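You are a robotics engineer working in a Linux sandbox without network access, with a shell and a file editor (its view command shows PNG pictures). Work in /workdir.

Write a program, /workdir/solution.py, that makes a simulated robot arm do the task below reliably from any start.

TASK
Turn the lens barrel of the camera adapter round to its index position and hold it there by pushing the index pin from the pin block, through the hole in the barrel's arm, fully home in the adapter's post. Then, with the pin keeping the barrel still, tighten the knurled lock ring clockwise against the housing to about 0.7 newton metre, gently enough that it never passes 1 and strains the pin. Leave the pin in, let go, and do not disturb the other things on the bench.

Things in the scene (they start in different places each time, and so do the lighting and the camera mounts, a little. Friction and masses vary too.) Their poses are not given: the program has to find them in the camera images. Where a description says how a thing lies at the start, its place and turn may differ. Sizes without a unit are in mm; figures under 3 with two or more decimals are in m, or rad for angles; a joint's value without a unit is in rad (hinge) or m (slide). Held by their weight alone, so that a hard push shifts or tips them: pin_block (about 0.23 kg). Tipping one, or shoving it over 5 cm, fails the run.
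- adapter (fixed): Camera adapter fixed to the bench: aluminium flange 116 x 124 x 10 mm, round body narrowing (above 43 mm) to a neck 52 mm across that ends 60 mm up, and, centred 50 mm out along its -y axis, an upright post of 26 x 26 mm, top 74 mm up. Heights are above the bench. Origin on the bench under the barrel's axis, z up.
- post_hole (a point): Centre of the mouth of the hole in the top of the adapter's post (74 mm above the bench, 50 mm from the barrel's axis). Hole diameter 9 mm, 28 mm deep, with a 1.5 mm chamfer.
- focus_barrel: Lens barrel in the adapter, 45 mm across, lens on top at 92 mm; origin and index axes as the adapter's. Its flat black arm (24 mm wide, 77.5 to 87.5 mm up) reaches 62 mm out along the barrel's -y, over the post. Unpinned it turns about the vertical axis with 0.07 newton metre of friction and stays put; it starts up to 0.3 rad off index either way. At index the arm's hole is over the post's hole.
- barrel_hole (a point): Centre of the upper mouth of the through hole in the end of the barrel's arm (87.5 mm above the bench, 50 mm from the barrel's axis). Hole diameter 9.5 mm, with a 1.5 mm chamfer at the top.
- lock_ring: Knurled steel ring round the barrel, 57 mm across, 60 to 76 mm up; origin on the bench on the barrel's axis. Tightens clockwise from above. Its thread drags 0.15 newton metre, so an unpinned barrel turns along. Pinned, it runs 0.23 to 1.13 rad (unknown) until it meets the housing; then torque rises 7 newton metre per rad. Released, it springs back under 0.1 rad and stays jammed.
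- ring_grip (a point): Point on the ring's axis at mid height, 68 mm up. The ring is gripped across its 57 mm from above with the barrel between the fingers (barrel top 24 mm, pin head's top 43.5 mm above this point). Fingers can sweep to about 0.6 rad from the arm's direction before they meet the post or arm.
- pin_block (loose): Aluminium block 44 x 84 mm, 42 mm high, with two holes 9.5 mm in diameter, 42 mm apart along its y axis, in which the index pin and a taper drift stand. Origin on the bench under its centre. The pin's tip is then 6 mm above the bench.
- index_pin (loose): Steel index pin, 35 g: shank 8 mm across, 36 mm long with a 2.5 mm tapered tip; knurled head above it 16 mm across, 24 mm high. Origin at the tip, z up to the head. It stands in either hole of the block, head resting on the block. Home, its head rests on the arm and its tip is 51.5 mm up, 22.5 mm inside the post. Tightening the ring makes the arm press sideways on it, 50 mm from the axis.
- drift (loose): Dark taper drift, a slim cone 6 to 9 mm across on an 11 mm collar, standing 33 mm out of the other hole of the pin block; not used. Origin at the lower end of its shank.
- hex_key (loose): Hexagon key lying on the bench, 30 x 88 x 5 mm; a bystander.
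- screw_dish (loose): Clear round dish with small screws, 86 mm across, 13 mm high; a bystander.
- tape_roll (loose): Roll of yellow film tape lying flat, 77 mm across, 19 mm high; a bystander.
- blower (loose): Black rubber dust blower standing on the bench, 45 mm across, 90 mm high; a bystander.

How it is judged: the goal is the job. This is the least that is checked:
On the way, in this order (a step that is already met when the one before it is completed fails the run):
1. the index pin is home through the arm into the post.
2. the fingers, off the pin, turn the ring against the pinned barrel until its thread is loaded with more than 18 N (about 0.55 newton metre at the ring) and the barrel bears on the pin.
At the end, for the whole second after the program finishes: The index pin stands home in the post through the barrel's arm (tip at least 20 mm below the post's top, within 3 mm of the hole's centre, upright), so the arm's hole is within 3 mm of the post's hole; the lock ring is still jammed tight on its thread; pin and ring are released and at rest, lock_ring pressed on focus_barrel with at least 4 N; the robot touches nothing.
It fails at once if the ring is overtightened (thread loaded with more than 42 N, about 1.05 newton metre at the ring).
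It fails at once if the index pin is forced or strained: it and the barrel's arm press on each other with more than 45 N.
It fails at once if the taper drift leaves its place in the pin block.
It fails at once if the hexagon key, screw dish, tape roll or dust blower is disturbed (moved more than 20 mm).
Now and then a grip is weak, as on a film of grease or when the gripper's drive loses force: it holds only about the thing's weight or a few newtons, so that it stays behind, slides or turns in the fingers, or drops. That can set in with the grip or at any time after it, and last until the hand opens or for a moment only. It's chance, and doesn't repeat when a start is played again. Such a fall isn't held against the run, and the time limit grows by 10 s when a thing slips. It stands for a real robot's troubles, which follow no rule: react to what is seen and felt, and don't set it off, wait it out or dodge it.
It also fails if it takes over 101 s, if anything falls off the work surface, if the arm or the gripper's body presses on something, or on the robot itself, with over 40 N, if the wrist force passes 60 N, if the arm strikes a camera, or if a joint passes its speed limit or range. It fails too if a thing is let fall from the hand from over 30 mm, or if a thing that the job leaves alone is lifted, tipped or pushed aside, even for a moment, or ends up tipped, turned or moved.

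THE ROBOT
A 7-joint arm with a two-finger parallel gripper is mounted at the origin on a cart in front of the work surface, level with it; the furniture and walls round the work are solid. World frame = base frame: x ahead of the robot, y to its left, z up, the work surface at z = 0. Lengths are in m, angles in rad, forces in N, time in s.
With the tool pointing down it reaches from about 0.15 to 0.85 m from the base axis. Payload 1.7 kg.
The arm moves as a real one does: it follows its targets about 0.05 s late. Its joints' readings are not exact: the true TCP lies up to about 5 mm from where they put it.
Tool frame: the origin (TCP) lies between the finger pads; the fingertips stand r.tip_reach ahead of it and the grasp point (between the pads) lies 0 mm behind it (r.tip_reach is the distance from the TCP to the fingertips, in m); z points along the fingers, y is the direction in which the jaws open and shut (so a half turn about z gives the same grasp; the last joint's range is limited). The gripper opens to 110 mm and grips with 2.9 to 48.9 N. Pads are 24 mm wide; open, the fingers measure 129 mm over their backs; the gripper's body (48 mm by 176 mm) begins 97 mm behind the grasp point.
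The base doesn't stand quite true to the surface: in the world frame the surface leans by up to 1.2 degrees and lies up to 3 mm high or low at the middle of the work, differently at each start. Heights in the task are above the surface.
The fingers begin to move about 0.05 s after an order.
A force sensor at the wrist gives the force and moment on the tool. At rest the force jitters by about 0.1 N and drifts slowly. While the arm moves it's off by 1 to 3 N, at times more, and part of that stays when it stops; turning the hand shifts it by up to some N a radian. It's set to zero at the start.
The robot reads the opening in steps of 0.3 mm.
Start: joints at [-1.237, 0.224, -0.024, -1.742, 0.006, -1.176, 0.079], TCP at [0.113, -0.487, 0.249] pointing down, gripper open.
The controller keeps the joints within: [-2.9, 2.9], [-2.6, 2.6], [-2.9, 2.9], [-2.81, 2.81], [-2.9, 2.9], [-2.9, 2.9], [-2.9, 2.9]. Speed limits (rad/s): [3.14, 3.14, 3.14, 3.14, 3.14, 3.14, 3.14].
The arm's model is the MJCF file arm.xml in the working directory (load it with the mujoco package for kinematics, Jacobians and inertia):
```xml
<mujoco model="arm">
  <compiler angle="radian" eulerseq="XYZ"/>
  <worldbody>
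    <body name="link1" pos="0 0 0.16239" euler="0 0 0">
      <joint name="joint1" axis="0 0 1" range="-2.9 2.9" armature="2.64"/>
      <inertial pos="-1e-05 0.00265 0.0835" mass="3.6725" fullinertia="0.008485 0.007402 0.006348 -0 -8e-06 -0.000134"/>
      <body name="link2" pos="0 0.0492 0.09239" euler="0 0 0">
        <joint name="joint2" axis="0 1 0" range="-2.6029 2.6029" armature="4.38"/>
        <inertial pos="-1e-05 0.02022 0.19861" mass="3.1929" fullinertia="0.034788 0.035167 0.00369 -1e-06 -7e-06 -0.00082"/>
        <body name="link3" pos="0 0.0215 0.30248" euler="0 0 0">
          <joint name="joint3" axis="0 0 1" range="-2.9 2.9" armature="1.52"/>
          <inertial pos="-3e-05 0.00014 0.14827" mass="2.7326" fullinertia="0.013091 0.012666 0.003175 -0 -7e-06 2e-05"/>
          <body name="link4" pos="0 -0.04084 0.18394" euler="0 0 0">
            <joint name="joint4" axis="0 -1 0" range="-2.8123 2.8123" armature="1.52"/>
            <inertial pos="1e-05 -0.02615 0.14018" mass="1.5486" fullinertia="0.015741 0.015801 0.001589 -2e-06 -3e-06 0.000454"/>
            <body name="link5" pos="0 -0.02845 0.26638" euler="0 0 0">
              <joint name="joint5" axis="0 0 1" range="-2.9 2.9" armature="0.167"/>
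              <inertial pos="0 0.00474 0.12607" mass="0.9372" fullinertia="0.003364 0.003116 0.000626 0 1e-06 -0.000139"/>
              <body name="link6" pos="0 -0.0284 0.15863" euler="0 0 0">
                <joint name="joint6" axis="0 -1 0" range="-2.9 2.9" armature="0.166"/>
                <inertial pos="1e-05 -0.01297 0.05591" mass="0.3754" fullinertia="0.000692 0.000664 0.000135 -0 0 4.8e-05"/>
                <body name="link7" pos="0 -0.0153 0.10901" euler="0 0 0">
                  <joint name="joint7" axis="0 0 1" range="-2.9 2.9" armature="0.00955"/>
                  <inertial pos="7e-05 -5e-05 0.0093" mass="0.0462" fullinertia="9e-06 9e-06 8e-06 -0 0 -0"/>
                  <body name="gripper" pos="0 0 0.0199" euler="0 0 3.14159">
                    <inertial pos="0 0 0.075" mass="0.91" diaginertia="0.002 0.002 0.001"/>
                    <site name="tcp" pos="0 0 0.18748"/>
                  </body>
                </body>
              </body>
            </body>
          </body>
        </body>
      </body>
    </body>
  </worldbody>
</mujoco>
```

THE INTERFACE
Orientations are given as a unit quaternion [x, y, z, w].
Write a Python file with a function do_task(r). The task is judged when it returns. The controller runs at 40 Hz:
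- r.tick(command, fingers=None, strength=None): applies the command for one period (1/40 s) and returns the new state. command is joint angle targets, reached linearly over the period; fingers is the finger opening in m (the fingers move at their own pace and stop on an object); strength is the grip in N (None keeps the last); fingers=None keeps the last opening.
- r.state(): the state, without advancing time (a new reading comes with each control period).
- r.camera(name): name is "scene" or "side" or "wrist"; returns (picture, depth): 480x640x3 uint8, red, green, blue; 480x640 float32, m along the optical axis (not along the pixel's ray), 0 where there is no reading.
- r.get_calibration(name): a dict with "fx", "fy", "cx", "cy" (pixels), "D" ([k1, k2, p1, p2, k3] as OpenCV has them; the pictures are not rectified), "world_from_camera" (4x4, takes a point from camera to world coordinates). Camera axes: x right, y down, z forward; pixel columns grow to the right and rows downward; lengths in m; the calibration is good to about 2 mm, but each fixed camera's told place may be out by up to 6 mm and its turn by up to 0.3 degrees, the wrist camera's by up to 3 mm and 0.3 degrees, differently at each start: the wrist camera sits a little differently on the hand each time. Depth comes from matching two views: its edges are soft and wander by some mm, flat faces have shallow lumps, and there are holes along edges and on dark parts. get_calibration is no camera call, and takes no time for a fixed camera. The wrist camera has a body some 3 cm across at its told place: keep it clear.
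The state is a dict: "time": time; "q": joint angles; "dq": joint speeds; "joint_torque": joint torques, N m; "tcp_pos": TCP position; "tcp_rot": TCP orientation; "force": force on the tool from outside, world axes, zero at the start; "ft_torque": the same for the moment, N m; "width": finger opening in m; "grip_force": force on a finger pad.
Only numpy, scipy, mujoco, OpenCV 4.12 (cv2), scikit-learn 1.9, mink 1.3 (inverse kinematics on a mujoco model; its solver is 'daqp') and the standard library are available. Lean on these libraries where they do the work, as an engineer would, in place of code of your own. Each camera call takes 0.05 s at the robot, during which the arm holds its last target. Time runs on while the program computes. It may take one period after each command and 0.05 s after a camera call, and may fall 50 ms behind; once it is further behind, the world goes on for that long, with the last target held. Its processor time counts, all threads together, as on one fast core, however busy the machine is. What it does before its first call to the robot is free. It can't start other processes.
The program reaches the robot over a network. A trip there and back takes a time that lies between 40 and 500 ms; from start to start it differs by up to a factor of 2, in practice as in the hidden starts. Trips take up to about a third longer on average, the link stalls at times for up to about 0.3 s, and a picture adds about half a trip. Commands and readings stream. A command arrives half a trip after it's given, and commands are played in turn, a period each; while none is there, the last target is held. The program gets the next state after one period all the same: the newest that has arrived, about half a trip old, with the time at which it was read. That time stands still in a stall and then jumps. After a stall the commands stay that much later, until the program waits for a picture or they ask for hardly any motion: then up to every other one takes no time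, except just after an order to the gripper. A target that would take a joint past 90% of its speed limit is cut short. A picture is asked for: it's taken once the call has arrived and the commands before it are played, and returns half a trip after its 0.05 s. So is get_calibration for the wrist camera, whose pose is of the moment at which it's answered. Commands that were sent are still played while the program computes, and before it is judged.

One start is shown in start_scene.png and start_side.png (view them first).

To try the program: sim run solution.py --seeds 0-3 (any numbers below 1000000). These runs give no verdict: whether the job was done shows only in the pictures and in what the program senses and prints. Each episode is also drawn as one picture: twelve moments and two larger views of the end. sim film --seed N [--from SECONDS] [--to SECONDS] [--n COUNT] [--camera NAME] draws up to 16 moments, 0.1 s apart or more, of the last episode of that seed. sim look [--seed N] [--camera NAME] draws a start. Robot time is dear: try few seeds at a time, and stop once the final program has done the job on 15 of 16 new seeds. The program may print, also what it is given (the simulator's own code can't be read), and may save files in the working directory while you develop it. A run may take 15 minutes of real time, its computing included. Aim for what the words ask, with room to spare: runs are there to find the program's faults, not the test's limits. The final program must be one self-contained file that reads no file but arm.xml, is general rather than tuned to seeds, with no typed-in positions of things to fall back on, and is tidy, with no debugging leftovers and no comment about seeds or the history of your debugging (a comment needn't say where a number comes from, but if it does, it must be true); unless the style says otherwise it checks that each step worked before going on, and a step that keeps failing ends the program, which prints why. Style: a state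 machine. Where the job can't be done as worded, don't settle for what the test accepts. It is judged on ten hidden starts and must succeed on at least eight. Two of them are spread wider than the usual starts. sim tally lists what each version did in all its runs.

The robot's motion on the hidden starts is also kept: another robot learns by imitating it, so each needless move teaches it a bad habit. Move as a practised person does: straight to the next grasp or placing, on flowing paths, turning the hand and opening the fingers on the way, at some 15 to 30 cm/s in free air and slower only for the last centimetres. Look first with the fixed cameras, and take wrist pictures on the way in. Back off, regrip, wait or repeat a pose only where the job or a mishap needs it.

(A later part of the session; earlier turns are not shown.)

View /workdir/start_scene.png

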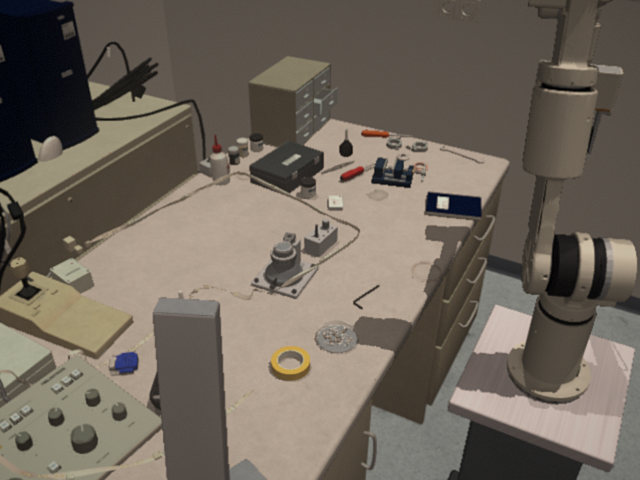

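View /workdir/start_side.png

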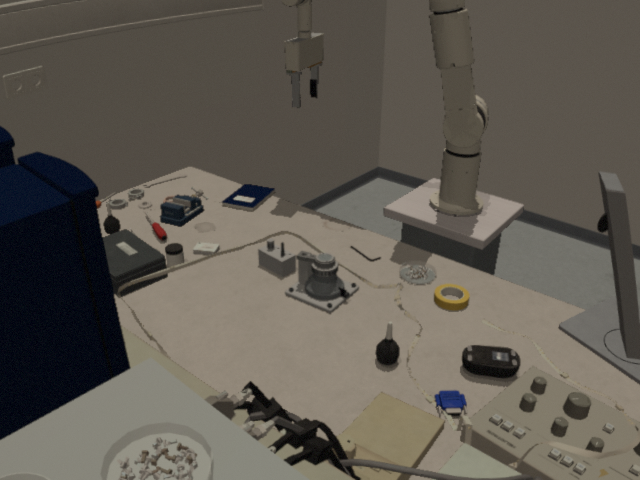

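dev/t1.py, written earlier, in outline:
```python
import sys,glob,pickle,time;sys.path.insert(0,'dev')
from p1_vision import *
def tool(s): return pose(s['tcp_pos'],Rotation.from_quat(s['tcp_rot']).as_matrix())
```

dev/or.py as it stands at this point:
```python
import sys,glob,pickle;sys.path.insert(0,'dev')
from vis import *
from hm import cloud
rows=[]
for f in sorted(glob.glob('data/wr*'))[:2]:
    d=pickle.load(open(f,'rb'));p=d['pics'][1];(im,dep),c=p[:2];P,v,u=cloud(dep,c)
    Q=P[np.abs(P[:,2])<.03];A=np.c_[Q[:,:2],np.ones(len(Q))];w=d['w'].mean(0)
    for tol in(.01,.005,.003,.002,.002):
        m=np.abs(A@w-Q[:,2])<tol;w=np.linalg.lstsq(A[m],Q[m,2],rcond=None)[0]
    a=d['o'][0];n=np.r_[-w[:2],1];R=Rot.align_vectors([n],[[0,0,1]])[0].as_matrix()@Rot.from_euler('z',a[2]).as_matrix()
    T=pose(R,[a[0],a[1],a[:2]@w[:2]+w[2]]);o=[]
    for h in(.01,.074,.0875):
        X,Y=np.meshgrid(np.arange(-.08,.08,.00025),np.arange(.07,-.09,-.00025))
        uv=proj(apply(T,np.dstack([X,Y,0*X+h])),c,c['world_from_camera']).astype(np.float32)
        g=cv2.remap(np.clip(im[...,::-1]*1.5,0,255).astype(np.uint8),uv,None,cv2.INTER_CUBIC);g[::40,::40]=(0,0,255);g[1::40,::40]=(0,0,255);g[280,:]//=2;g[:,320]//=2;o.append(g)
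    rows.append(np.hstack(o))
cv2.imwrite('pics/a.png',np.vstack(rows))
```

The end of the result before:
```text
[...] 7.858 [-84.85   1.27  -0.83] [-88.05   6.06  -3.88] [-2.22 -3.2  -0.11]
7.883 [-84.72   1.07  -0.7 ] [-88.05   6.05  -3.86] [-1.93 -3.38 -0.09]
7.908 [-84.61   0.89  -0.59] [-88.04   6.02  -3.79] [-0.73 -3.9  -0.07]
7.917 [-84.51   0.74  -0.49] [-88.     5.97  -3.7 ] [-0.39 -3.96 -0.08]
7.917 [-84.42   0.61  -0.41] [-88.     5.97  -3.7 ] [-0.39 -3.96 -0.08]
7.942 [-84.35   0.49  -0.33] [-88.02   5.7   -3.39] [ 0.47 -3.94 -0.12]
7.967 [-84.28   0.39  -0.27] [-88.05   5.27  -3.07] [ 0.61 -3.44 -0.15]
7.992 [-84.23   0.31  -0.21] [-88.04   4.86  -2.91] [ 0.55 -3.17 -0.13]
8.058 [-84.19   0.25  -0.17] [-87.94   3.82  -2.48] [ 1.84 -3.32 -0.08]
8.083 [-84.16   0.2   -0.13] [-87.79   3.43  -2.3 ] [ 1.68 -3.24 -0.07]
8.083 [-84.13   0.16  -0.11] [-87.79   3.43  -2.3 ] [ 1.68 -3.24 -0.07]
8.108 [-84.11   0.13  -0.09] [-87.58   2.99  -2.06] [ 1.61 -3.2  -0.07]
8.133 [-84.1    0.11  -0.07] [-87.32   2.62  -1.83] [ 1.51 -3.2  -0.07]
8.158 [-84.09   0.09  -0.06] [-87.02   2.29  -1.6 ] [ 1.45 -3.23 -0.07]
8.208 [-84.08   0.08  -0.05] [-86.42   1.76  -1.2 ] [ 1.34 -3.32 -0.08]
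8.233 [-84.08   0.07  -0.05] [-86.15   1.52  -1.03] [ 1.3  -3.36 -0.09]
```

```bash
cd /workdir; export OMP_NUM_THREADS=1 OPENBLAS_NUM_THREADS=1
cat > dev/p2_robot.py <<'E'


# ---------------------------------------------------------------- the robot

PERIOD = 1 / 40
TURN_RATE = 1.2  # rad/s, for the hand in free air
Leg = namedtuple("Leg", "pose speed")


def hand_down(position, yaw):
    """Hand pose with the fingers down and the camera toward the -y side of a frame turned by `yaw`."""
    return pose(position, turn((yaw - np.pi / 2) * Z) @ np.diag([1.0, -1.0, -1.0]))


def tool_pose(state):
    return pose(state["tcp_pos"], Rotation.from_quat(state["tcp_rot"]).as_matrix())


def blend(start, legs, ease):
    """Poses a period apart along straight legs, with starts, corners and stops rounded over `ease` s."""
    knots, times = [np.r_[start[:3, 3], 0, 0, 0]], [0.0]
    for leg in legs:
        knots.append(np.r_[leg.pose[:3, 3], Rotation.from_matrix(leg.pose[:3, :3] @ start[:3, :3].T).as_rotvec()])
        change = knots[-1] - knots[-2]
        times.append(times[-1] + max(np.linalg.norm(change[:3]) / leg.speed, np.linalg.norm(change[3:]) / TURN_RATE, 1e-3))
    half = round(ease / PERIOD / 2)
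    clock = np.arange(1 - half, times[-1] / PERIOD + half) * PERIOD
    path = np.array([np.interp(clock, times, column) for column in np.transpose(knots)]).T
    window = np.hanning(2 * half + 1)
    path = convolve1d(path, window / window.sum(), axis=0, mode="nearest")
    return [pose(p[:3], turn(p[3:]) @ start[:3, :3]) for p in path]


class Robot:
    """Cartesian moves and wrist pictures. Poses are in the bench frame of the latest picture."""

    def __init__(self, r):
        self.r = r
        model = mujoco.MjModel.from_xml_path("arm.xml")
        self.joints = mink.Configuration(model)
        self.reach = mink.FrameTask("tcp", "site", position_cost=1.0, orientation_cost=0.3)
        self.posture = mink.PostureTask(model, cost=[1e-4, 1e-4, 1e-2, 1e-4, 1e-4, 1e-4, 1e-4])
        self.limits = [mink.ConfigurationLimit(model, min_distance_from_limits=0.03)]
        self.state = r.state()
        self.history = deque([self.state], maxlen=5)
        self.joints.update(self.state["q"])
        self.posture.set_target(self.state["q"])
        self.bench = np.eye(4)
        self.target = tool_pose(self.state)
        self.lens = self.mount = None

    def use_bench(self, bench):
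        self.target = np.linalg.inv(bench) @ self.bench @ self.target
        self.bench = bench

    def solve(self, target, steps=2):
        self.reach.set_target(mink.SE3.from_matrix(self.bench @ target))
        for _ in range(steps):
            step = mink.solve_ik(self.joints, [self.reach, self.posture], 1.0, "daqp", 1e-8, limits=self.limits)
            self.joints.integrate_inplace(step, 1.0)
        return self.joints.q

    def tick(self, target, fingers=None, strength=None):
        self.target = target
        self.state = self.r.tick(self.solve(target), fingers, strength)
        if self.state["time"] > self.history[-1]["time"]:
            self.history.append(self.state)

    def move(self, legs, ease=0.45, fingers=None, abort=None):
        """Follow the legs; returns False if `abort()` cut the move short."""
        for target in blend(self.target, legs, ease):
            self.tick(target, fingers)
            if abort and abort():
                return False
        return True

    def hold(self, seconds, fingers=None, strength=None, until=None):
        """Stay put for up to `seconds`; returns whether `until()` came true."""
        for _ in range(round(seconds / PERIOD)):
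            self.tick(self.target, fingers, strength)
            if until and until():
                return True
        return False

    def look(self, settle=0.2):
        self.hold(settle)
        images = self.r.camera("wrist")
        self.state = self.r.state()
        picture = Picture(images, self.lens, tool_pose(self.state) @ self.mount).level()
        self.use_bench(picture.bench)
        return picture

    @property
    def hand(self):
        return np.linalg.inv(self.bench) @ tool_pose(self.state)

    @property
    def width(self):
        return self.state["width"]

    def felt(self, key):
        """Smoothed "force" or "ft_torque" in the bench frame."""
        return np.median([state[key] for state in self.history], axis=0) @ self.bench[:3, :3]
E
cat > dev/p3_job.py <<'E'


def do_task(r):
    R=Robot(r)
    pics=[]
    for n in('scene','side'):
        c=r.get_calibration(n);pics.append(Picture(r.camera(n),Lens(c),c['world_from_camera']).level())
    c=r.get_calibration('wrist');R.lens=Lens(c)
    R.mount,e=calibrate_mount(r.camera('wrist'),R.lens,np.linalg.inv(tool_pose(r.state()))@c['world_from_camera'],.110)
    A,B=survey(pics);R.use_bench(pics[0].bench)
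    yaw=B[2]+wrap(A[2]-B[2],np.pi)*0; yaw=A[2]+wrap(B[2]-A[2],np.pi);yaw+=np.clip(A[2]-yaw,-.5,.5)
    R.move([Leg(hand_down((*B[:2],.135),yaw),.28)],.7,.06)
    h=find_head(R.look(),B,.06,.066);print('head',h)
    R.move([Leg(hand_down((*h[:2],.085),yaw),.18),Leg(hand_down((*h[:2],.057),yaw),.1)],fingers=.034)
    R.hold(2,0,12,lambda:R.state['grip_force']>8);print(R.width,R.state['grip_force'])
    p=apply(planar(*A),(0,-.038,.165))
    R.move([Leg(hand_down((*h[:2],.145),yaw),.16),Leg(hand_down(p,A[2]),.22)],.6)
    a,e=find_adapter(R.look(),A,.5);print(a,e)
    def at(ang,tip): return hand_down(apply(planar(a[0],a[1],a[2]+ang),(0,-.05,tip+.051)),A[2])
    R.move([Leg(at(a[3],.096),.1),Leg(at(a[3],.078),.035)]+[Leg(at(a[3]*k,.078),.03) for k in(.67,.33,0)]+[Leg(at(0,.077),.005),Leg(at(0,.069),.025),Leg(at(0,.055),.04),Leg(at(0,HOME_TIP-.001),.012)],.3)
    R.hold(.7);print(R.felt('force'))
    R.hold(.35,.075);pic=R.look(0);a,e=find_adapter(pic,a,.1);print(a,e,find_head(pic,apply(planar(*a[:3]),(0,-.05,0)),.02,.1115))
    y0=a[2]+.65
    R.move([Leg(hand_down((*a[:2],.102),y0),.15),Leg(hand_down((*a[:2],.07),y0),.1)])
    R.hold(.5);f0=R.felt('force');t0=R.felt('ft_torque')
    R.hold(2,0,30,lambda:R.state['grip_force']>25);R.hold(.2);print(R.width,R.felt('force')-f0)
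    ang=0;done=0
    for i in range(700):
        H=R.hand;seen=wrap(y0-np.pi/2-np.arctan2(H[1,0],H[0,0]));T=(R.state['ft_torque']@R.bench[:3,:3]-t0)[2]
        ang=max(ang,min(ang+.3*PERIOD,seen+(.72-max(T,.15))/7,1.45))
        R.tick(hand_down((*a[:2],.07),y0-ang))
        if T>.68: break
    R.hold(.6);print(ang,R.felt('ft_torque')-t0,R.felt('force')-f0)
    R.hold(.2,.075)
    R.move([Leg(hand_down((*a[:2],.14),y0-ang),.15)])
E
cat > dev/wrap.py <<'E'


_do=do_task
def do_task(r):
    import pickle,os,time
    np.set_printoptions(precision=4,suppress=True,linewidth=170)
    D={'log':[],'pics':[],'cal':{}}
    class W:
        tip_reach=r.tip_reach
        def state(s): return r.state()
        def tick(s,q,fingers=None,strength=None):
            st=r.tick(q,fingers,strength);D['log'].append((np.array(q),fingers,strength,st));return st
        def camera(s,n):
            im=r.camera(n);D['pics'].append((n,im,r.state(),len(D['log'])));return im
        def get_calibration(s,n):
            c=r.get_calibration(n);D['cal'][n]=c;return c
    globals()['LOG']=D
    try: _do(W())
    finally:
        name='data/run_%d_%d.pkl'%(time.time()%1e6,os.getpid());pickle.dump(D,open(name,'wb'));print(name)
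E
cat > dev/build.sh <<'E'
cd /workdir; cat dev/p1_vision.py dev/p2_robot.py dev/p3_job.py > solution.py; cat solution.py dev/wrap.py > dev/logged.py
E
sh dev/build.sh; sim run dev/logged.py --seeds 0-1
```

```text
seed 0: ran (22.85 s, 0.59 s of it while the program computed)
  peaks (forces smoothed over 0.04 s; joint_speed as a share of its limit): {'wrist_N': 8.52, 'joint_speed': 0.34}
  printed:
    [([0.688, -0.136, -0.393], np.float64(4.5))]
    [([0.48, -0.24, 0.196], np.float64(5.1)), ([0.62, 0.384, 0.393], np.float64(10.6)), ([0.788, 0.46, 0.0], np.float64(11.5))]
    head [ 0.4879 -0.2259  0.0658]
    0.015576000000000001 12.013237327337265
    [ 0.6944 -0.1427 -0.3929  0.1326] (0.85, np.int64(107), np.int64(73), array([-0.0001,  0.0004, -0.0026,  0.0164]))
    [-2.9613 -2.509   6.4494]
    [ 0.6943 -0.1429 -0.3912 -0.0061] (0.8, np.int64(62), np.int64(116), array([ 0.0008,  0.0003, -0.0103, -0.0079])) [ 0.6752 -0.1894  0.1116]
    0.056760000000000005 [ 0.4442 -0.2812 -0.5637]
    0.9740753842236686 [ 1.1635 -0.2301  0.6851] [ 5.9224  1.5127 -6.1971]
    data/run_214989_1550.pkl
seed 1: ran (27.5 s, 0.57 s of it while the program computed)
  peaks (forces smoothed over 0.04 s; joint_speed as a share of its limit): {'wrist_N': 9.98, 'joint_speed': 0.34}
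  printed:
    [([0.664, -0.1, 0.393], np.float64(5.0))]
    [([0.624, 0.392, 0.589], np.float64(10.9)), ([0.56, -0.28, 2.945], np.float64(6.2)), ([0.752, -0.356, 2.553], np.float64(9.5))]
    head [ 0.5531 -0.3049  0.0661]
    0.015576000000000001 12.249625772237778
    [ 0.6605 -0.1029  0.3539  0.1498] (0.82, np.int64(104), np.int64(76), array([-0.0007,  0.0002, -0.0018, -0.0101]))
    [-0.906   0.4861  5.6786]
    [ 0.6605 -0.1029  0.3536  0.0155] (0.8, np.int64(61), np.int64(116), array([-0.0007,  0.0005,  0.004 ,  0.0045])) [ 0.6784 -0.15    0.1116]
    0.056760000000000005 [ 0.2287 -0.5595 -0.2823]
    1.081306720148684 [ 0.7504 -0.7255  0.6855] [ 5.8559  3.2787 -7.1178]
    data/run_214996_1551.pkl
seed 0 drawn, picture: /workdir/pics/film_14_0.png
seed 1 drawn, picture: /workdir/pics/film_14_1.png
2 run
```

View /workdir/pics/film_14_0.png

```bash
cd /workdir; cat > dev/show.py <<'E'
import sys,glob,pickle,cv2,numpy as np,mujoco
from scipy.spatial.transform import Rotation
m=mujoco.MjModel.from_xml_path('arm.xml');dd=mujoco.MjData(m)
def fk(q): dd.qpos[:]=q;mujoco.mj_kinematics(m,dd);return dd.site_xpos[0].copy(),dd.site_xmat[0].reshape(3,3).copy()
def plot(D):
    L=D['log'];t=np.array([l[3]['time'] for l in L]);g=lambda k:np.array([l[3][k] for l in L])
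    C=[fk(l[0]) for l in L];yaw=lambda R:np.arctan2(R[1,0],R[0,0])
    S=[('z cmd/read',np.c_[[c[0][2] for c in C],g('tcp_pos')[:,2]]*1e3),('speed',np.r_[0,np.linalg.norm(np.diff([c[0] for c in C],axis=0),axis=1)*40][:,None]),('yaw',np.c_[[yaw(c[1]) for c in C],[yaw(Rotation.from_quat(q).as_matrix()) for q in g('tcp_rot')]]),('F',g('force')),('Tz',g('ft_torque')[:,2:]),('w/grip',np.c_[g('width')*1e3,g('grip_force')])]
    W=1800;o=[]
    for n,v in S:
        im=np.full((190,W,3),255,np.uint8);lo,hi=v.min(),v.max()+1e-6;X=(t/t[-1]*(W-60)+50)
        for s in range(int(t[-1])+1): x=int(s/t[-1]*(W-60)+50);cv2.line(im,(x,0),(x,190),(230,230,230));cv2.putText(im,str(s),(x,186),0,.35,(0,0,0))
        for k in np.linspace(lo,hi,5): y=int(175-(k-lo)/(hi-lo)*165);cv2.line(im,(50,y),(W,y),(235,235,235));cv2.putText(im,'%.3g'%k,(0,y+3),0,.4,(0,0,0))
        for c,col in zip(v.T,((0,0,220),(0,150,0),(220,0,0))): cv2.polylines(im,[np.c_[X,175-(c-lo)/(hi-lo)*165].astype(np.int32)],False,col)
        cv2.putText(im,n,(60,14),0,.5,(0,0,0));o.append(im)
    return np.vstack(o)
if __name__=='__main__':
    D=pickle.load(open(sys.argv[1],'rb'));cv2.imwrite('pics/a.png',plot(D))
    P=[np.clip(p[1][0][...,::-1]*1.3,0,255).astype(np.uint8) for p in D['pics'][3:]][-9:]
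    while len(P)%3: P.append(0*P[0])
    cv2.imwrite('pics/b.png',np.vstack([np.hstack(P[i:i+3]) for i in range(0,len(P),3)]))
E
python dev/show.py data/run_214996_1551.pkl
```

View /workdir/pics/a.png

View /workdir/pics/b.png

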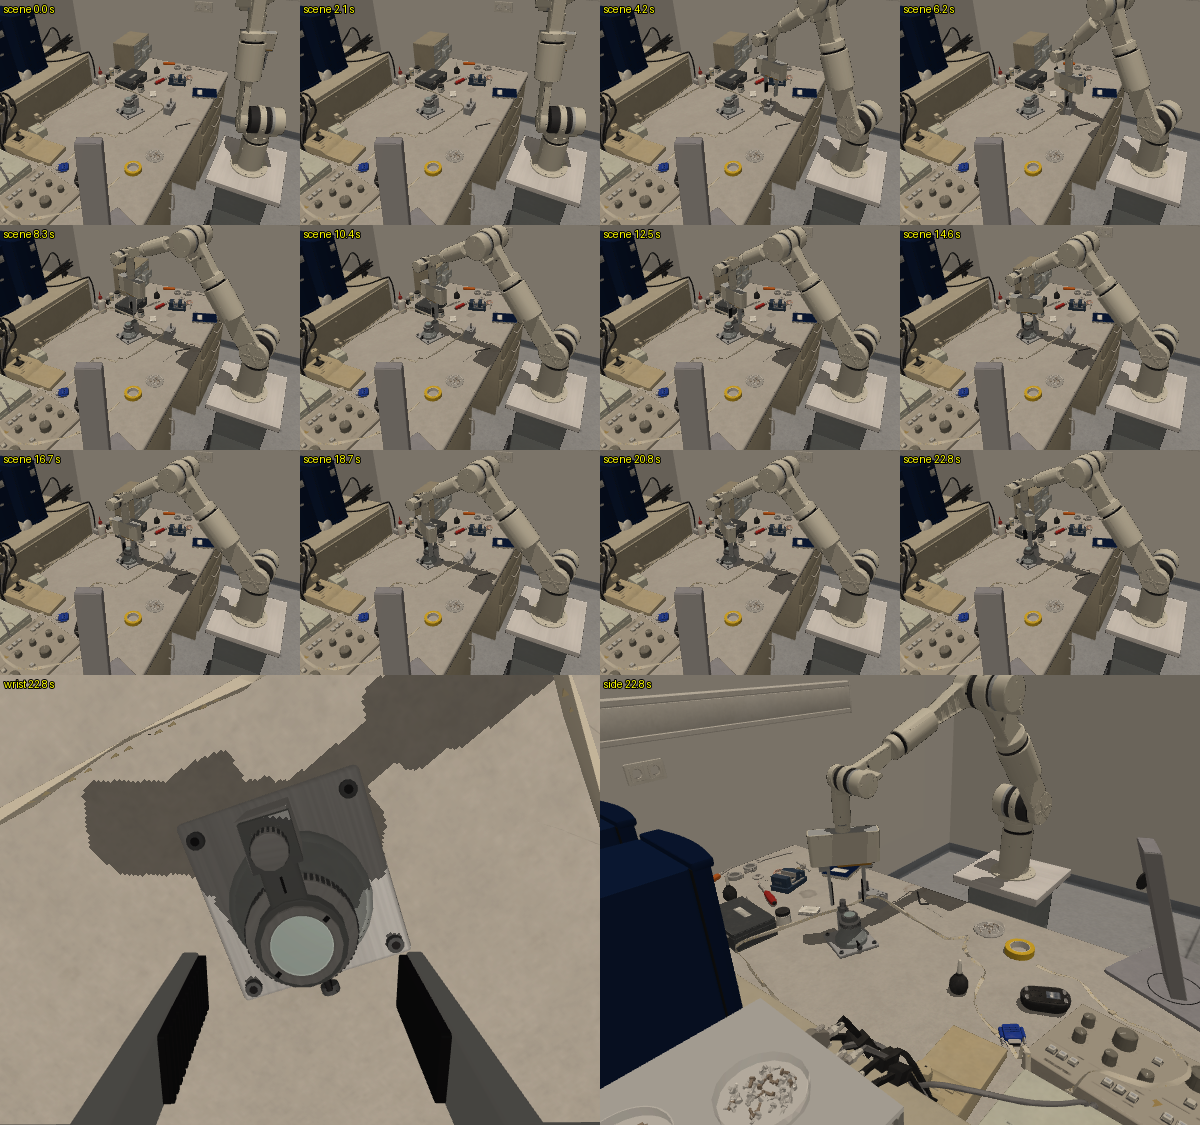

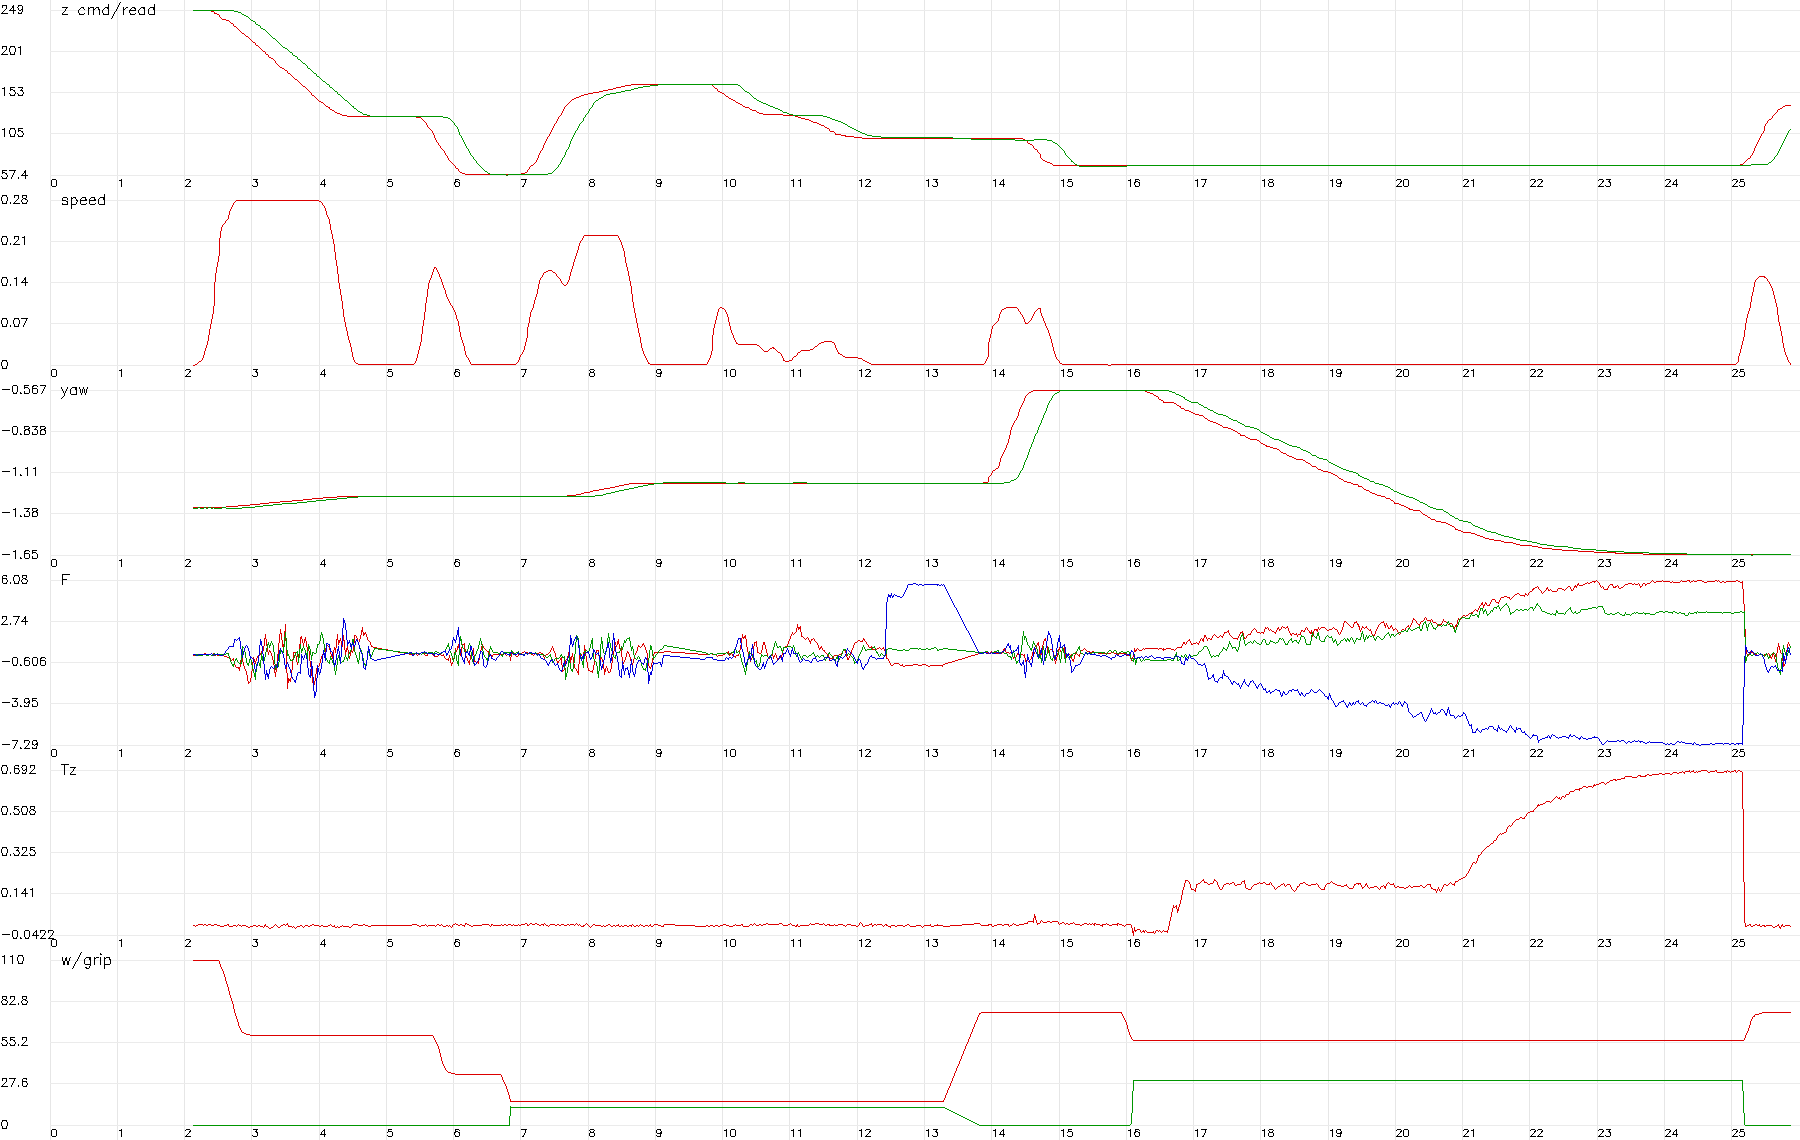

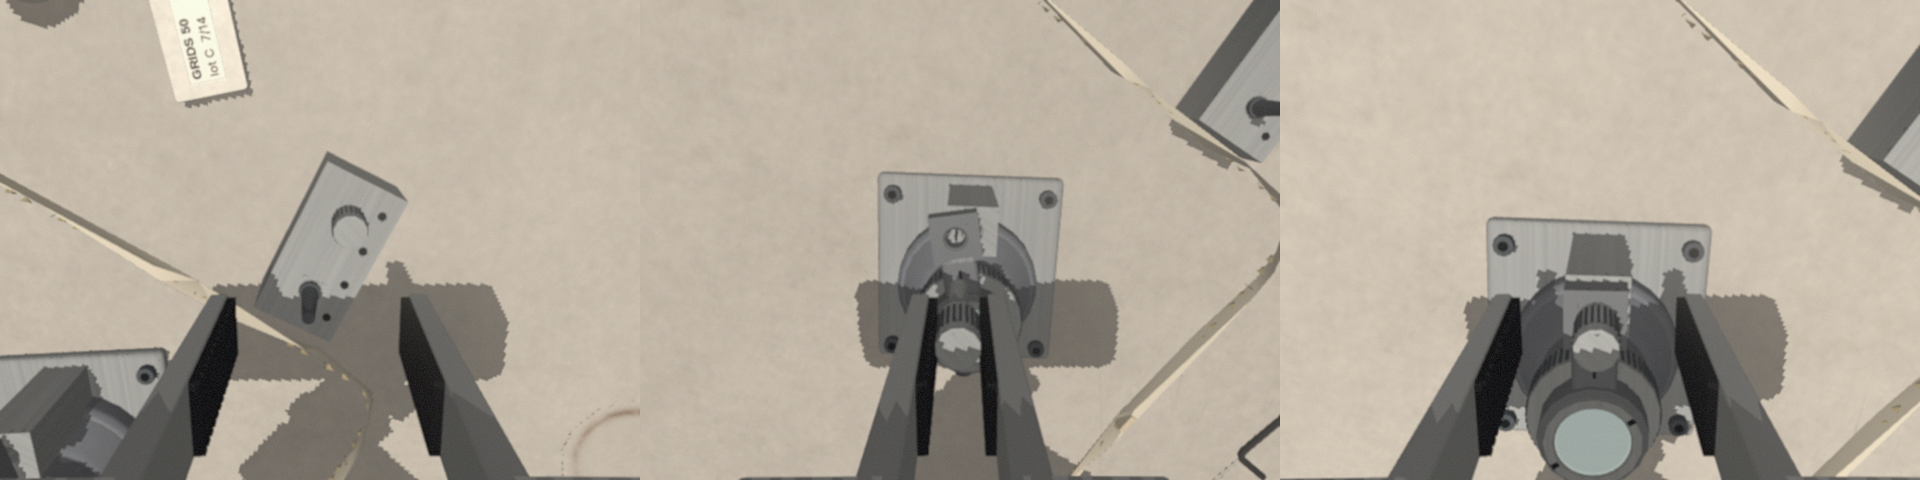

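```bash
cd /workdir; export OMP_NUM_THREADS=1 OPENBLAS_NUM_THREADS=1; cat > dev/t2.py <<'E'
from t1 import *
from show import fk
np.set_printoptions(precision=2)
def pin_distance(points, tip, axis):
    along=(points-tip)@axis;radial=np.linalg.norm(points-tip-along[:,None]*axis,axis=1)
    def cyl(r,lo,hi):
        a,b=radial-r,abs(along-(lo+hi)/2)-(hi-lo)/2
        return np.hypot(np.maximum(a,0),np.maximum(b,0))+np.minimum(np.maximum(a,b),0)
    return np.minimum(cyl(.008,.036,.06),cyl(.004,0,.04))
o=[]
for f in sorted(glob.glob('data/run_*'))[:2]:
    D=pickle.load(open(f,'rb'));c=D['cal']['wrist'];L=Lens(c);n,im,s,_=D['pics'][2]
    M,_=calibrate_mount(im,L,np.linalg.inv(tool(s))@c['world_from_camera'],.11)
    n,im,s,_=D['pics'][4];P=apply(M,(L.rays*im[1][...,None])[im[1]>0]);P=P[(abs(P[:,1])<.005)&(np.linalg.norm(P,axis=1)<.065)]
    def un(p): ax=np.array([np.sin(p[2]),0,-np.cos(p[2])]);return np.array([p[0],0,p[1]])-.051*ax,ax
    r=least_squares(lambda p:pin_distance(P,*un(p))/.0005,[0,0,0],loss='cauchy',x_scale=[.001,.001,.03]);print(len(P),r.x*1e3,un(r.x)[0]*1e3,(abs(r.fun)<2).mean())
    g=np.full((720,480,3),255,np.uint8)
    for p in P[abs(P[:,1])<.002]: cv2.circle(g,(int(240+p[0]*9e3),int(150+p[2]*9e3)),1,(0,0,0),-1)
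    cv2.rectangle(g,(240-72,150-81),(240+72,150+135),(0,0,255));cv2.rectangle(g,(240-36,150+135),(240+36,150+459),(0,0,255))
    o+=[g,cv2.resize(np.clip(im[0][220:400,260:380,::-1]*2.,0,255).astype(np.uint8),None,fx=4,fy=4,interpolation=cv2.INTER_CUBIC)]
    for l in [l for l in D['log'] if l[3]['grip_force']>20 and l[3]['ft_torque'][2]>.2][::8]:
        s=l[3];print('%.2f cmd %.4f read %.4f T %.3f jt %.2f'%(s['time'],l[0][6],s['q'][6],s['ft_torque'][2],s['joint_torque'][6]),s['force'],(s['tcp_pos']-fk(l[0])[0])*1e3)
cv2.imwrite('pics/a.png',np.hstack(o))
E
python dev/t2.py
```

View /workdir/pics/a.png

```text
2274 [-2.06  0.06 11.74] [-2.65  0.   51.06] 0.8988566402814424
17.77 cmd 1.9573 read 1.8907 T 0.205 jt 0.28 [ 2.04  1.47 -4.7 ] [-0.12  0.32 -0.14]
17.98 cmd 1.9953 read 1.9420 T 0.298 jt 0.38 [ 2.47  1.83 -4.48] [-0.09  0.36 -0.15]
18.18 cmd 2.0312 read 1.9859 T 0.380 jt 0.46 [ 3.99  1.25 -5.18] [-0.05  0.37 -0.13]
18.35 cmd 2.0533 read 2.0180 T 0.458 jt 0.55 [ 5.06  1.27 -5.49] [-0.04  0.39 -0.11]
18.57 cmd 2.0738 read 2.0487 T 0.510 jt 0.58 [ 4.78  1.72 -5.37] [-0.01  0.42 -0.12]
18.78 cmd 2.0905 read 2.0704 T 0.563 jt 0.65 [ 5.2   1.7  -5.46] [ 0.03  0.43 -0.11]
18.98 cmd 2.1020 read 2.0867 T 0.604 jt 0.70 [ 5.41  1.41 -6.29] [ 0.02  0.45 -0.13]
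19.19 cmd 2.1114 read 2.1002 T 0.628 jt 0.71 [ 5.38  1.74 -6.1 ] [ 0.04  0.45 -0.14]
19.38 cmd 2.1189 read 2.1101 T 0.654 jt 0.75 [ 5.46  1.63 -6.33] [ 0.05  0.45 -0.12]
19.58 cmd 2.1232 read 2.1171 T 0.670 jt 0.75 [ 5.99  1.76 -6.27] [ 0.06  0.45 -0.12]
19.77 cmd 2.1255 read 2.1214 T 0.673 jt 0.76 [ 5.7   1.78 -6.02] [ 0.05  0.44 -0.13]
19.98 cmd 2.1255 read 2.1245 T 0.680 jt 0.77 [ 5.7   1.71 -6.08] [ 0.06  0.44 -0.1 ]
20.18 cmd 2.1255 read 2.1245 T 0.682 jt 0.77 [ 5.8   1.78 -6.07] [ 0.08  0.43 -0.1 ]
20.38 cmd 2.1255 read 2.1245 T 0.682 jt 0.77 [ 5.78  1.73 -6.07] [ 0.06  0.43 -0.12]
2253 [-0.61  0.2  15.77] [-1.42  0.   51.19] 0.8801597869507324
17.14 cmd 0.6454 read 0.5765 T 0.203 jt 0.27 [ 1.12  0.55 -0.77] [ 0.01  0.23 -0.12]
21.12 cmd 1.4109 read 1.3485 T 0.261 jt 0.36 [ 3.41  3.4  -5.59] [ 0.08  0.29 -0.05]
21.32 cmd 1.4386 read 1.3876 T 0.334 jt 0.42 [ 3.82  3.38 -6.02] [ 0.09  0.32 -0.05]
21.52 cmd 1.4599 read 1.4140 T 0.391 jt 0.49 [ 4.29  3.96 -6.16] [ 0.11  0.33 -0.05]
21.69 cmd 1.4730 read 1.4364 T 0.446 jt 0.53 [ 4.67  3.8  -5.88] [ 0.13  0.34 -0.06]
21.92 cmd 1.4920 read 1.4591 T 0.477 jt 0.58 [ 4.7   3.67 -6.18] [ 0.14  0.4  -0.06]
22.11 cmd 1.5010 read 1.4759 T 0.531 jt 0.63 [ 5.57  4.15 -6.57] [ 0.15  0.39 -0.05]
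22.31 cmd 1.5137 read 1.4915 T 0.549 jt 0.64 [ 5.3   3.3  -6.76] [ 0.19  0.43 -0.04]
22.52 cmd 1.5211 read 1.5005 T 0.571 jt 0.68 [ 5.22  3.3  -6.63] [ 0.18  0.42 -0.05]
22.73 cmd 1.5280 read 1.5135 T 0.607 jt 0.71 [ 5.76  3.41 -6.72] [ 0.19  0.44 -0.04]
22.93 cmd 1.5335 read 1.5201 T 0.615 jt 0.72 [ 5.94  3.84 -6.65] [ 0.22  0.46 -0.02]
23.12 cmd 1.5397 read 1.5278 T 0.628 jt 0.73 [ 5.29  3.33 -7.12] [ 0.23  0.47 -0.06]
23.30 cmd 1.5424 read 1.5323 T 0.648 jt 0.74 [ 5.6   3.41 -6.95] [ 0.22  0.51 -0.07]
23.52 cmd 1.5454 read 1.5382 T 0.660 jt 0.76 [ 5.72  3.38 -7.02] [ 0.23  0.49 -0.04]
23.69 cmd 1.5473 read 1.5401 T 0.665 jt 0.76 [ 5.82  3.47 -7.11] [ 0.24  0.49 -0.04]
23.88 cmd 1.5490 read 1.5433 T 0.673 jt 0.78 [ 5.92  3.48 -7.07] [ 0.22  0.48 -0.05]
24.12 cmd 1.5516 read 1.5455 T 0.677 jt 0.78 [ 5.93  3.36 -7.26] [ 0.23  0.47 -0.04]
24.32 cmd 1.5516 read 1.5476 T 0.686 jt 0.79 [ 5.97  3.21 -7.17] [ 0.24  0.5  -0.05]
24.50 cmd 1.5516 read 1.5494 T 0.685 jt 0.78 [ 6.02  3.47 -7.23] [ 0.24  0.49 -0.06]
24.68 cmd 1.5516 read 1.5495 T 0.685 jt 0.79 [ 5.97  3.45 -7.14] [ 0.23  0.49 -0.06]
24.89 cmd 1.5516 read 1.5494 T 0.684 jt 0.79 [ 5.89  3.41 -7.18] [ 0.24  0.5  -0.05]
25.11 cmd 1.5516 read 1.5494 T 0.690 jt 0.78 [ 5.99  3.43 -7.18] [ 0.23  0.5  -0.62]
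```

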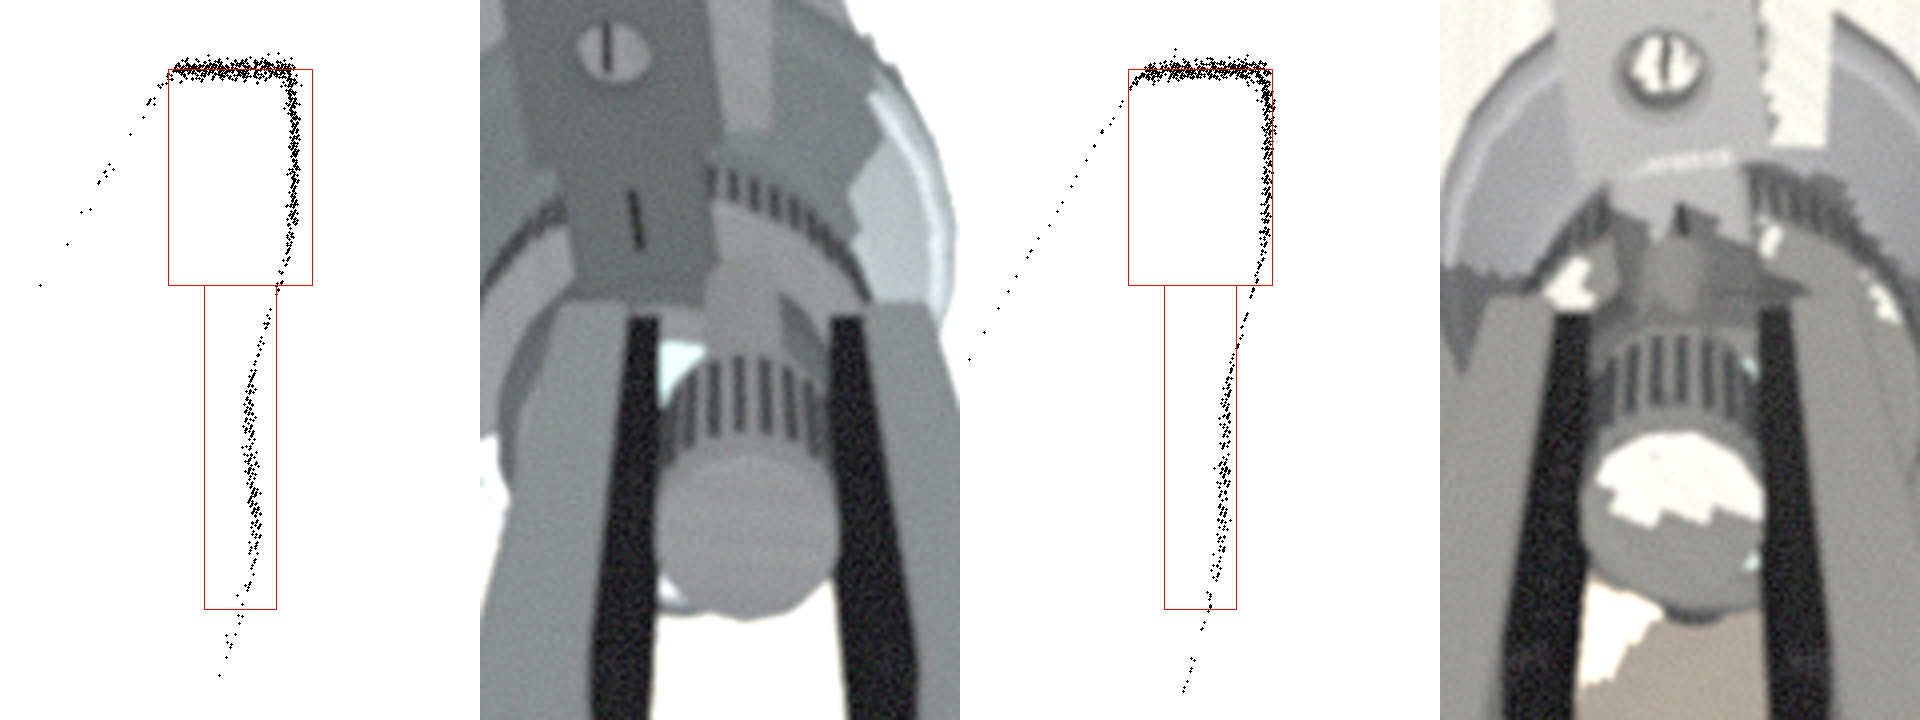

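```bash
cd /workdir; export OMP_NUM_THREADS=1 OPENBLAS_NUM_THREADS=1; cat > dev/t3.py <<'E'
from t1 import *
from show import fk
np.set_printoptions(precision=2)
for f in sorted(glob.glob('data/run_*'))[:2]:
    D=pickle.load(open(f,'rb'));c=D['cal']['wrist'];L=Lens(c);n,im,s,_=D['pics'][2]
    M,_=calibrate_mount(im,L,np.linalg.inv(tool(s))@c['world_from_camera'],.11)
    n,im,s,k=D['pics'][3];p,R=fk(D['log'][k-1][0])
    for l in D['log'][k-8:k+4]: print('%.2f'%l[3]['time'],(l[3]['tcp_pos']-p)@R*1e3)
    print('pic',s['time'],(s['tcp_pos']-p)@R*1e3)
    g=[i for i,l in enumerate(D['log']) if l[3]['grip_force']>1][0];p,R=fk(D['log'][g-1][0])
    for l in D['log'][g-10:g+20:2]: print('%.2f'%l[3]['time'],(l[3]['tcp_pos']-p)@R*1e3,l[3]['width'],l[3]['force']@R)
    n,im,s,_=D['pics'][4];pic=Picture(im,L,np.diag([1,-1,-1,1.])@M)
    print('colour',pic.fit(lambda p:circle(*p,.009,.008,48),[-.001,0],[.002,.002],(5,3,2),'gray',0)[0]*1e3)
    n,im,s,_=D['pics'][5];pic=Picture(im,L,tool(s)@M).level();print(apply(np.linalg.inv(tool(s))@pic.bench,find_head(pic,s['tcp_pos'],.02,.1115))*1e3)
E
python dev/t3.py
```

```text
3.93 [ 1.68  2.95 -0.22]
3.97 [0.67 1.95 0.09]
4.00 [0.11 1.28 0.21]
4.03 [-0.07  0.98  0.22]
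4.04 [-0.12  0.83  0.21]
4.07 [-0.1   0.69  0.13]
4.08 [-0.08  0.67  0.11]
4.10 [-0.11  0.6   0.06]
4.44 [-0.13  0.05 -0.21]
4.47 [-0.13  0.04 -0.21]
4.50 [-0.13 -0.   -0.25]
4.53 [-0.12  0.   -0.23]
pic 4.425 [-0.14  0.06 -0.19]
5.56 [0.11 0.14 0.24] 0.034056 [-0.07 -0.27  0.04]
5.63 [0.16 0.02 0.22] 0.034056 [-0.02 -0.03  0.08]
5.66 [0.13 0.01 0.22] 0.033264 [-0.08 -0.28 -0.05]
5.72 [ 0.13 -0.    0.23] 0.026400000000000003 [ 0.03 -0.26 -0.04]
5.78 [0.14 0.   0.23] 0.019008 [-0.   -0.24 -0.11]
5.81 [0.12 0.03 0.22] 0.015576000000000001 [ 0.04  0.14 -0.84]
5.88 [0.13 0.02 0.22] 0.015576000000000001 [-0.1   0.43 -1.19]
5.92 [0.15 0.04 0.24] 0.015576000000000001 [-0.22  0.39 -1.18]
5.97 [0.15 0.04 0.23] 0.015576000000000001 [-0.17  0.46 -1.12]
6.01 [0.14 0.03 0.22] 0.015576000000000001 [-0.18  0.49 -1.09]
6.08 [0.12 0.01 0.22] 0.015576000000000001 [-0.12  0.46 -1.13]
6.12 [0.13 0.04 0.2 ] 0.015576000000000001 [-0.13  0.45  0.11]
6.17 [0.13 0.02 0.12] 0.015576000000000001 [-0.06  0.5   0.38]
6.21 [ 0.11 -0.02 -0.11] 0.015576000000000001 [0.15 0.2  0.52]
6.28 [ 0.07  0.57 -1.31] 0.015576000000000001 [0.27 0.23 0.79]
colour [-1.03  0.09]
[  1.07  -0.13 -10.77]
4.64 [ 1.25 19.16 -3.98]
4.67 [ 0.72 15.23 -2.99]
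4.69 [ 0.3  11.77 -2.16]
4.72 [-0.01  8.83 -1.47]
4.73 [-0.17  7.14 -1.09]
4.76 [-0.36  5.   -0.61]
4.78 [-0.48  3.33 -0.26]
4.83 [-0.55  1.48  0.1 ]
5.37 [-0.19 -0.16 -0.21]
5.39 [-0.2  -0.19 -0.22]
5.42 [-0.2  -0.23 -0.22]
5.44 [-0.18 -0.24 -0.25]
pic 5.3167 [-0.22 -0.17 -0.19]
6.56 [ 0.3   0.87 -0.47] 0.034056 [-0.47 -0.09  0.18]
6.59 [0.32 0.83 0.12] 0.034056 [-0.19 -0.07  0.37]
6.69 [0.48 0.67 0.27] 0.034056 [-0.13 -0.1  -0.12]
6.73 [0.46 0.66 0.28] 0.031416 [ 0.09  0.03 -0.3 ]
6.78 [0.4  0.61 0.29] 0.025344000000000002 [-0.17 -0.03 -0.11]
6.85 [0.32 0.5  0.27] 0.015576000000000001 [-0.13  0.43 -0.22]
6.88 [0.27 0.45 0.27] 0.015576000000000001 [-0.09 -0.23 -0.05]
6.93 [0.22 0.4  0.28] 0.015576000000000001 [-0.19  0.03 -0.01]
6.98 [0.19 0.36 0.28] 0.015576000000000001 [-0.05 -0.13 -0.04]
7.05 [0.14 0.33 0.28] 0.015576000000000001 [ 0.03 -0.27  0.01]
7.09 [0.12 0.32 0.29] 0.015576000000000001 [-0.03 -0.2  -0.07]
7.12 [0.1  0.27 0.27] 0.015576000000000001 [-0.12 -0.17 -0.19]
7.19 [0.09 0.27 0.27] 0.015576000000000001 [-0.1  -0.03 -0.09]
7.24 [0.1  0.26 0.26] 0.015576000000000001 [ 0.   -0.17  0.01]
7.28 [0.12 0.24 0.23] 0.015576000000000001 [ 0.05 -0.2  -0.05]
colour [-0.6  -0.07]
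[  0.42  -0.35 -10.71]
```

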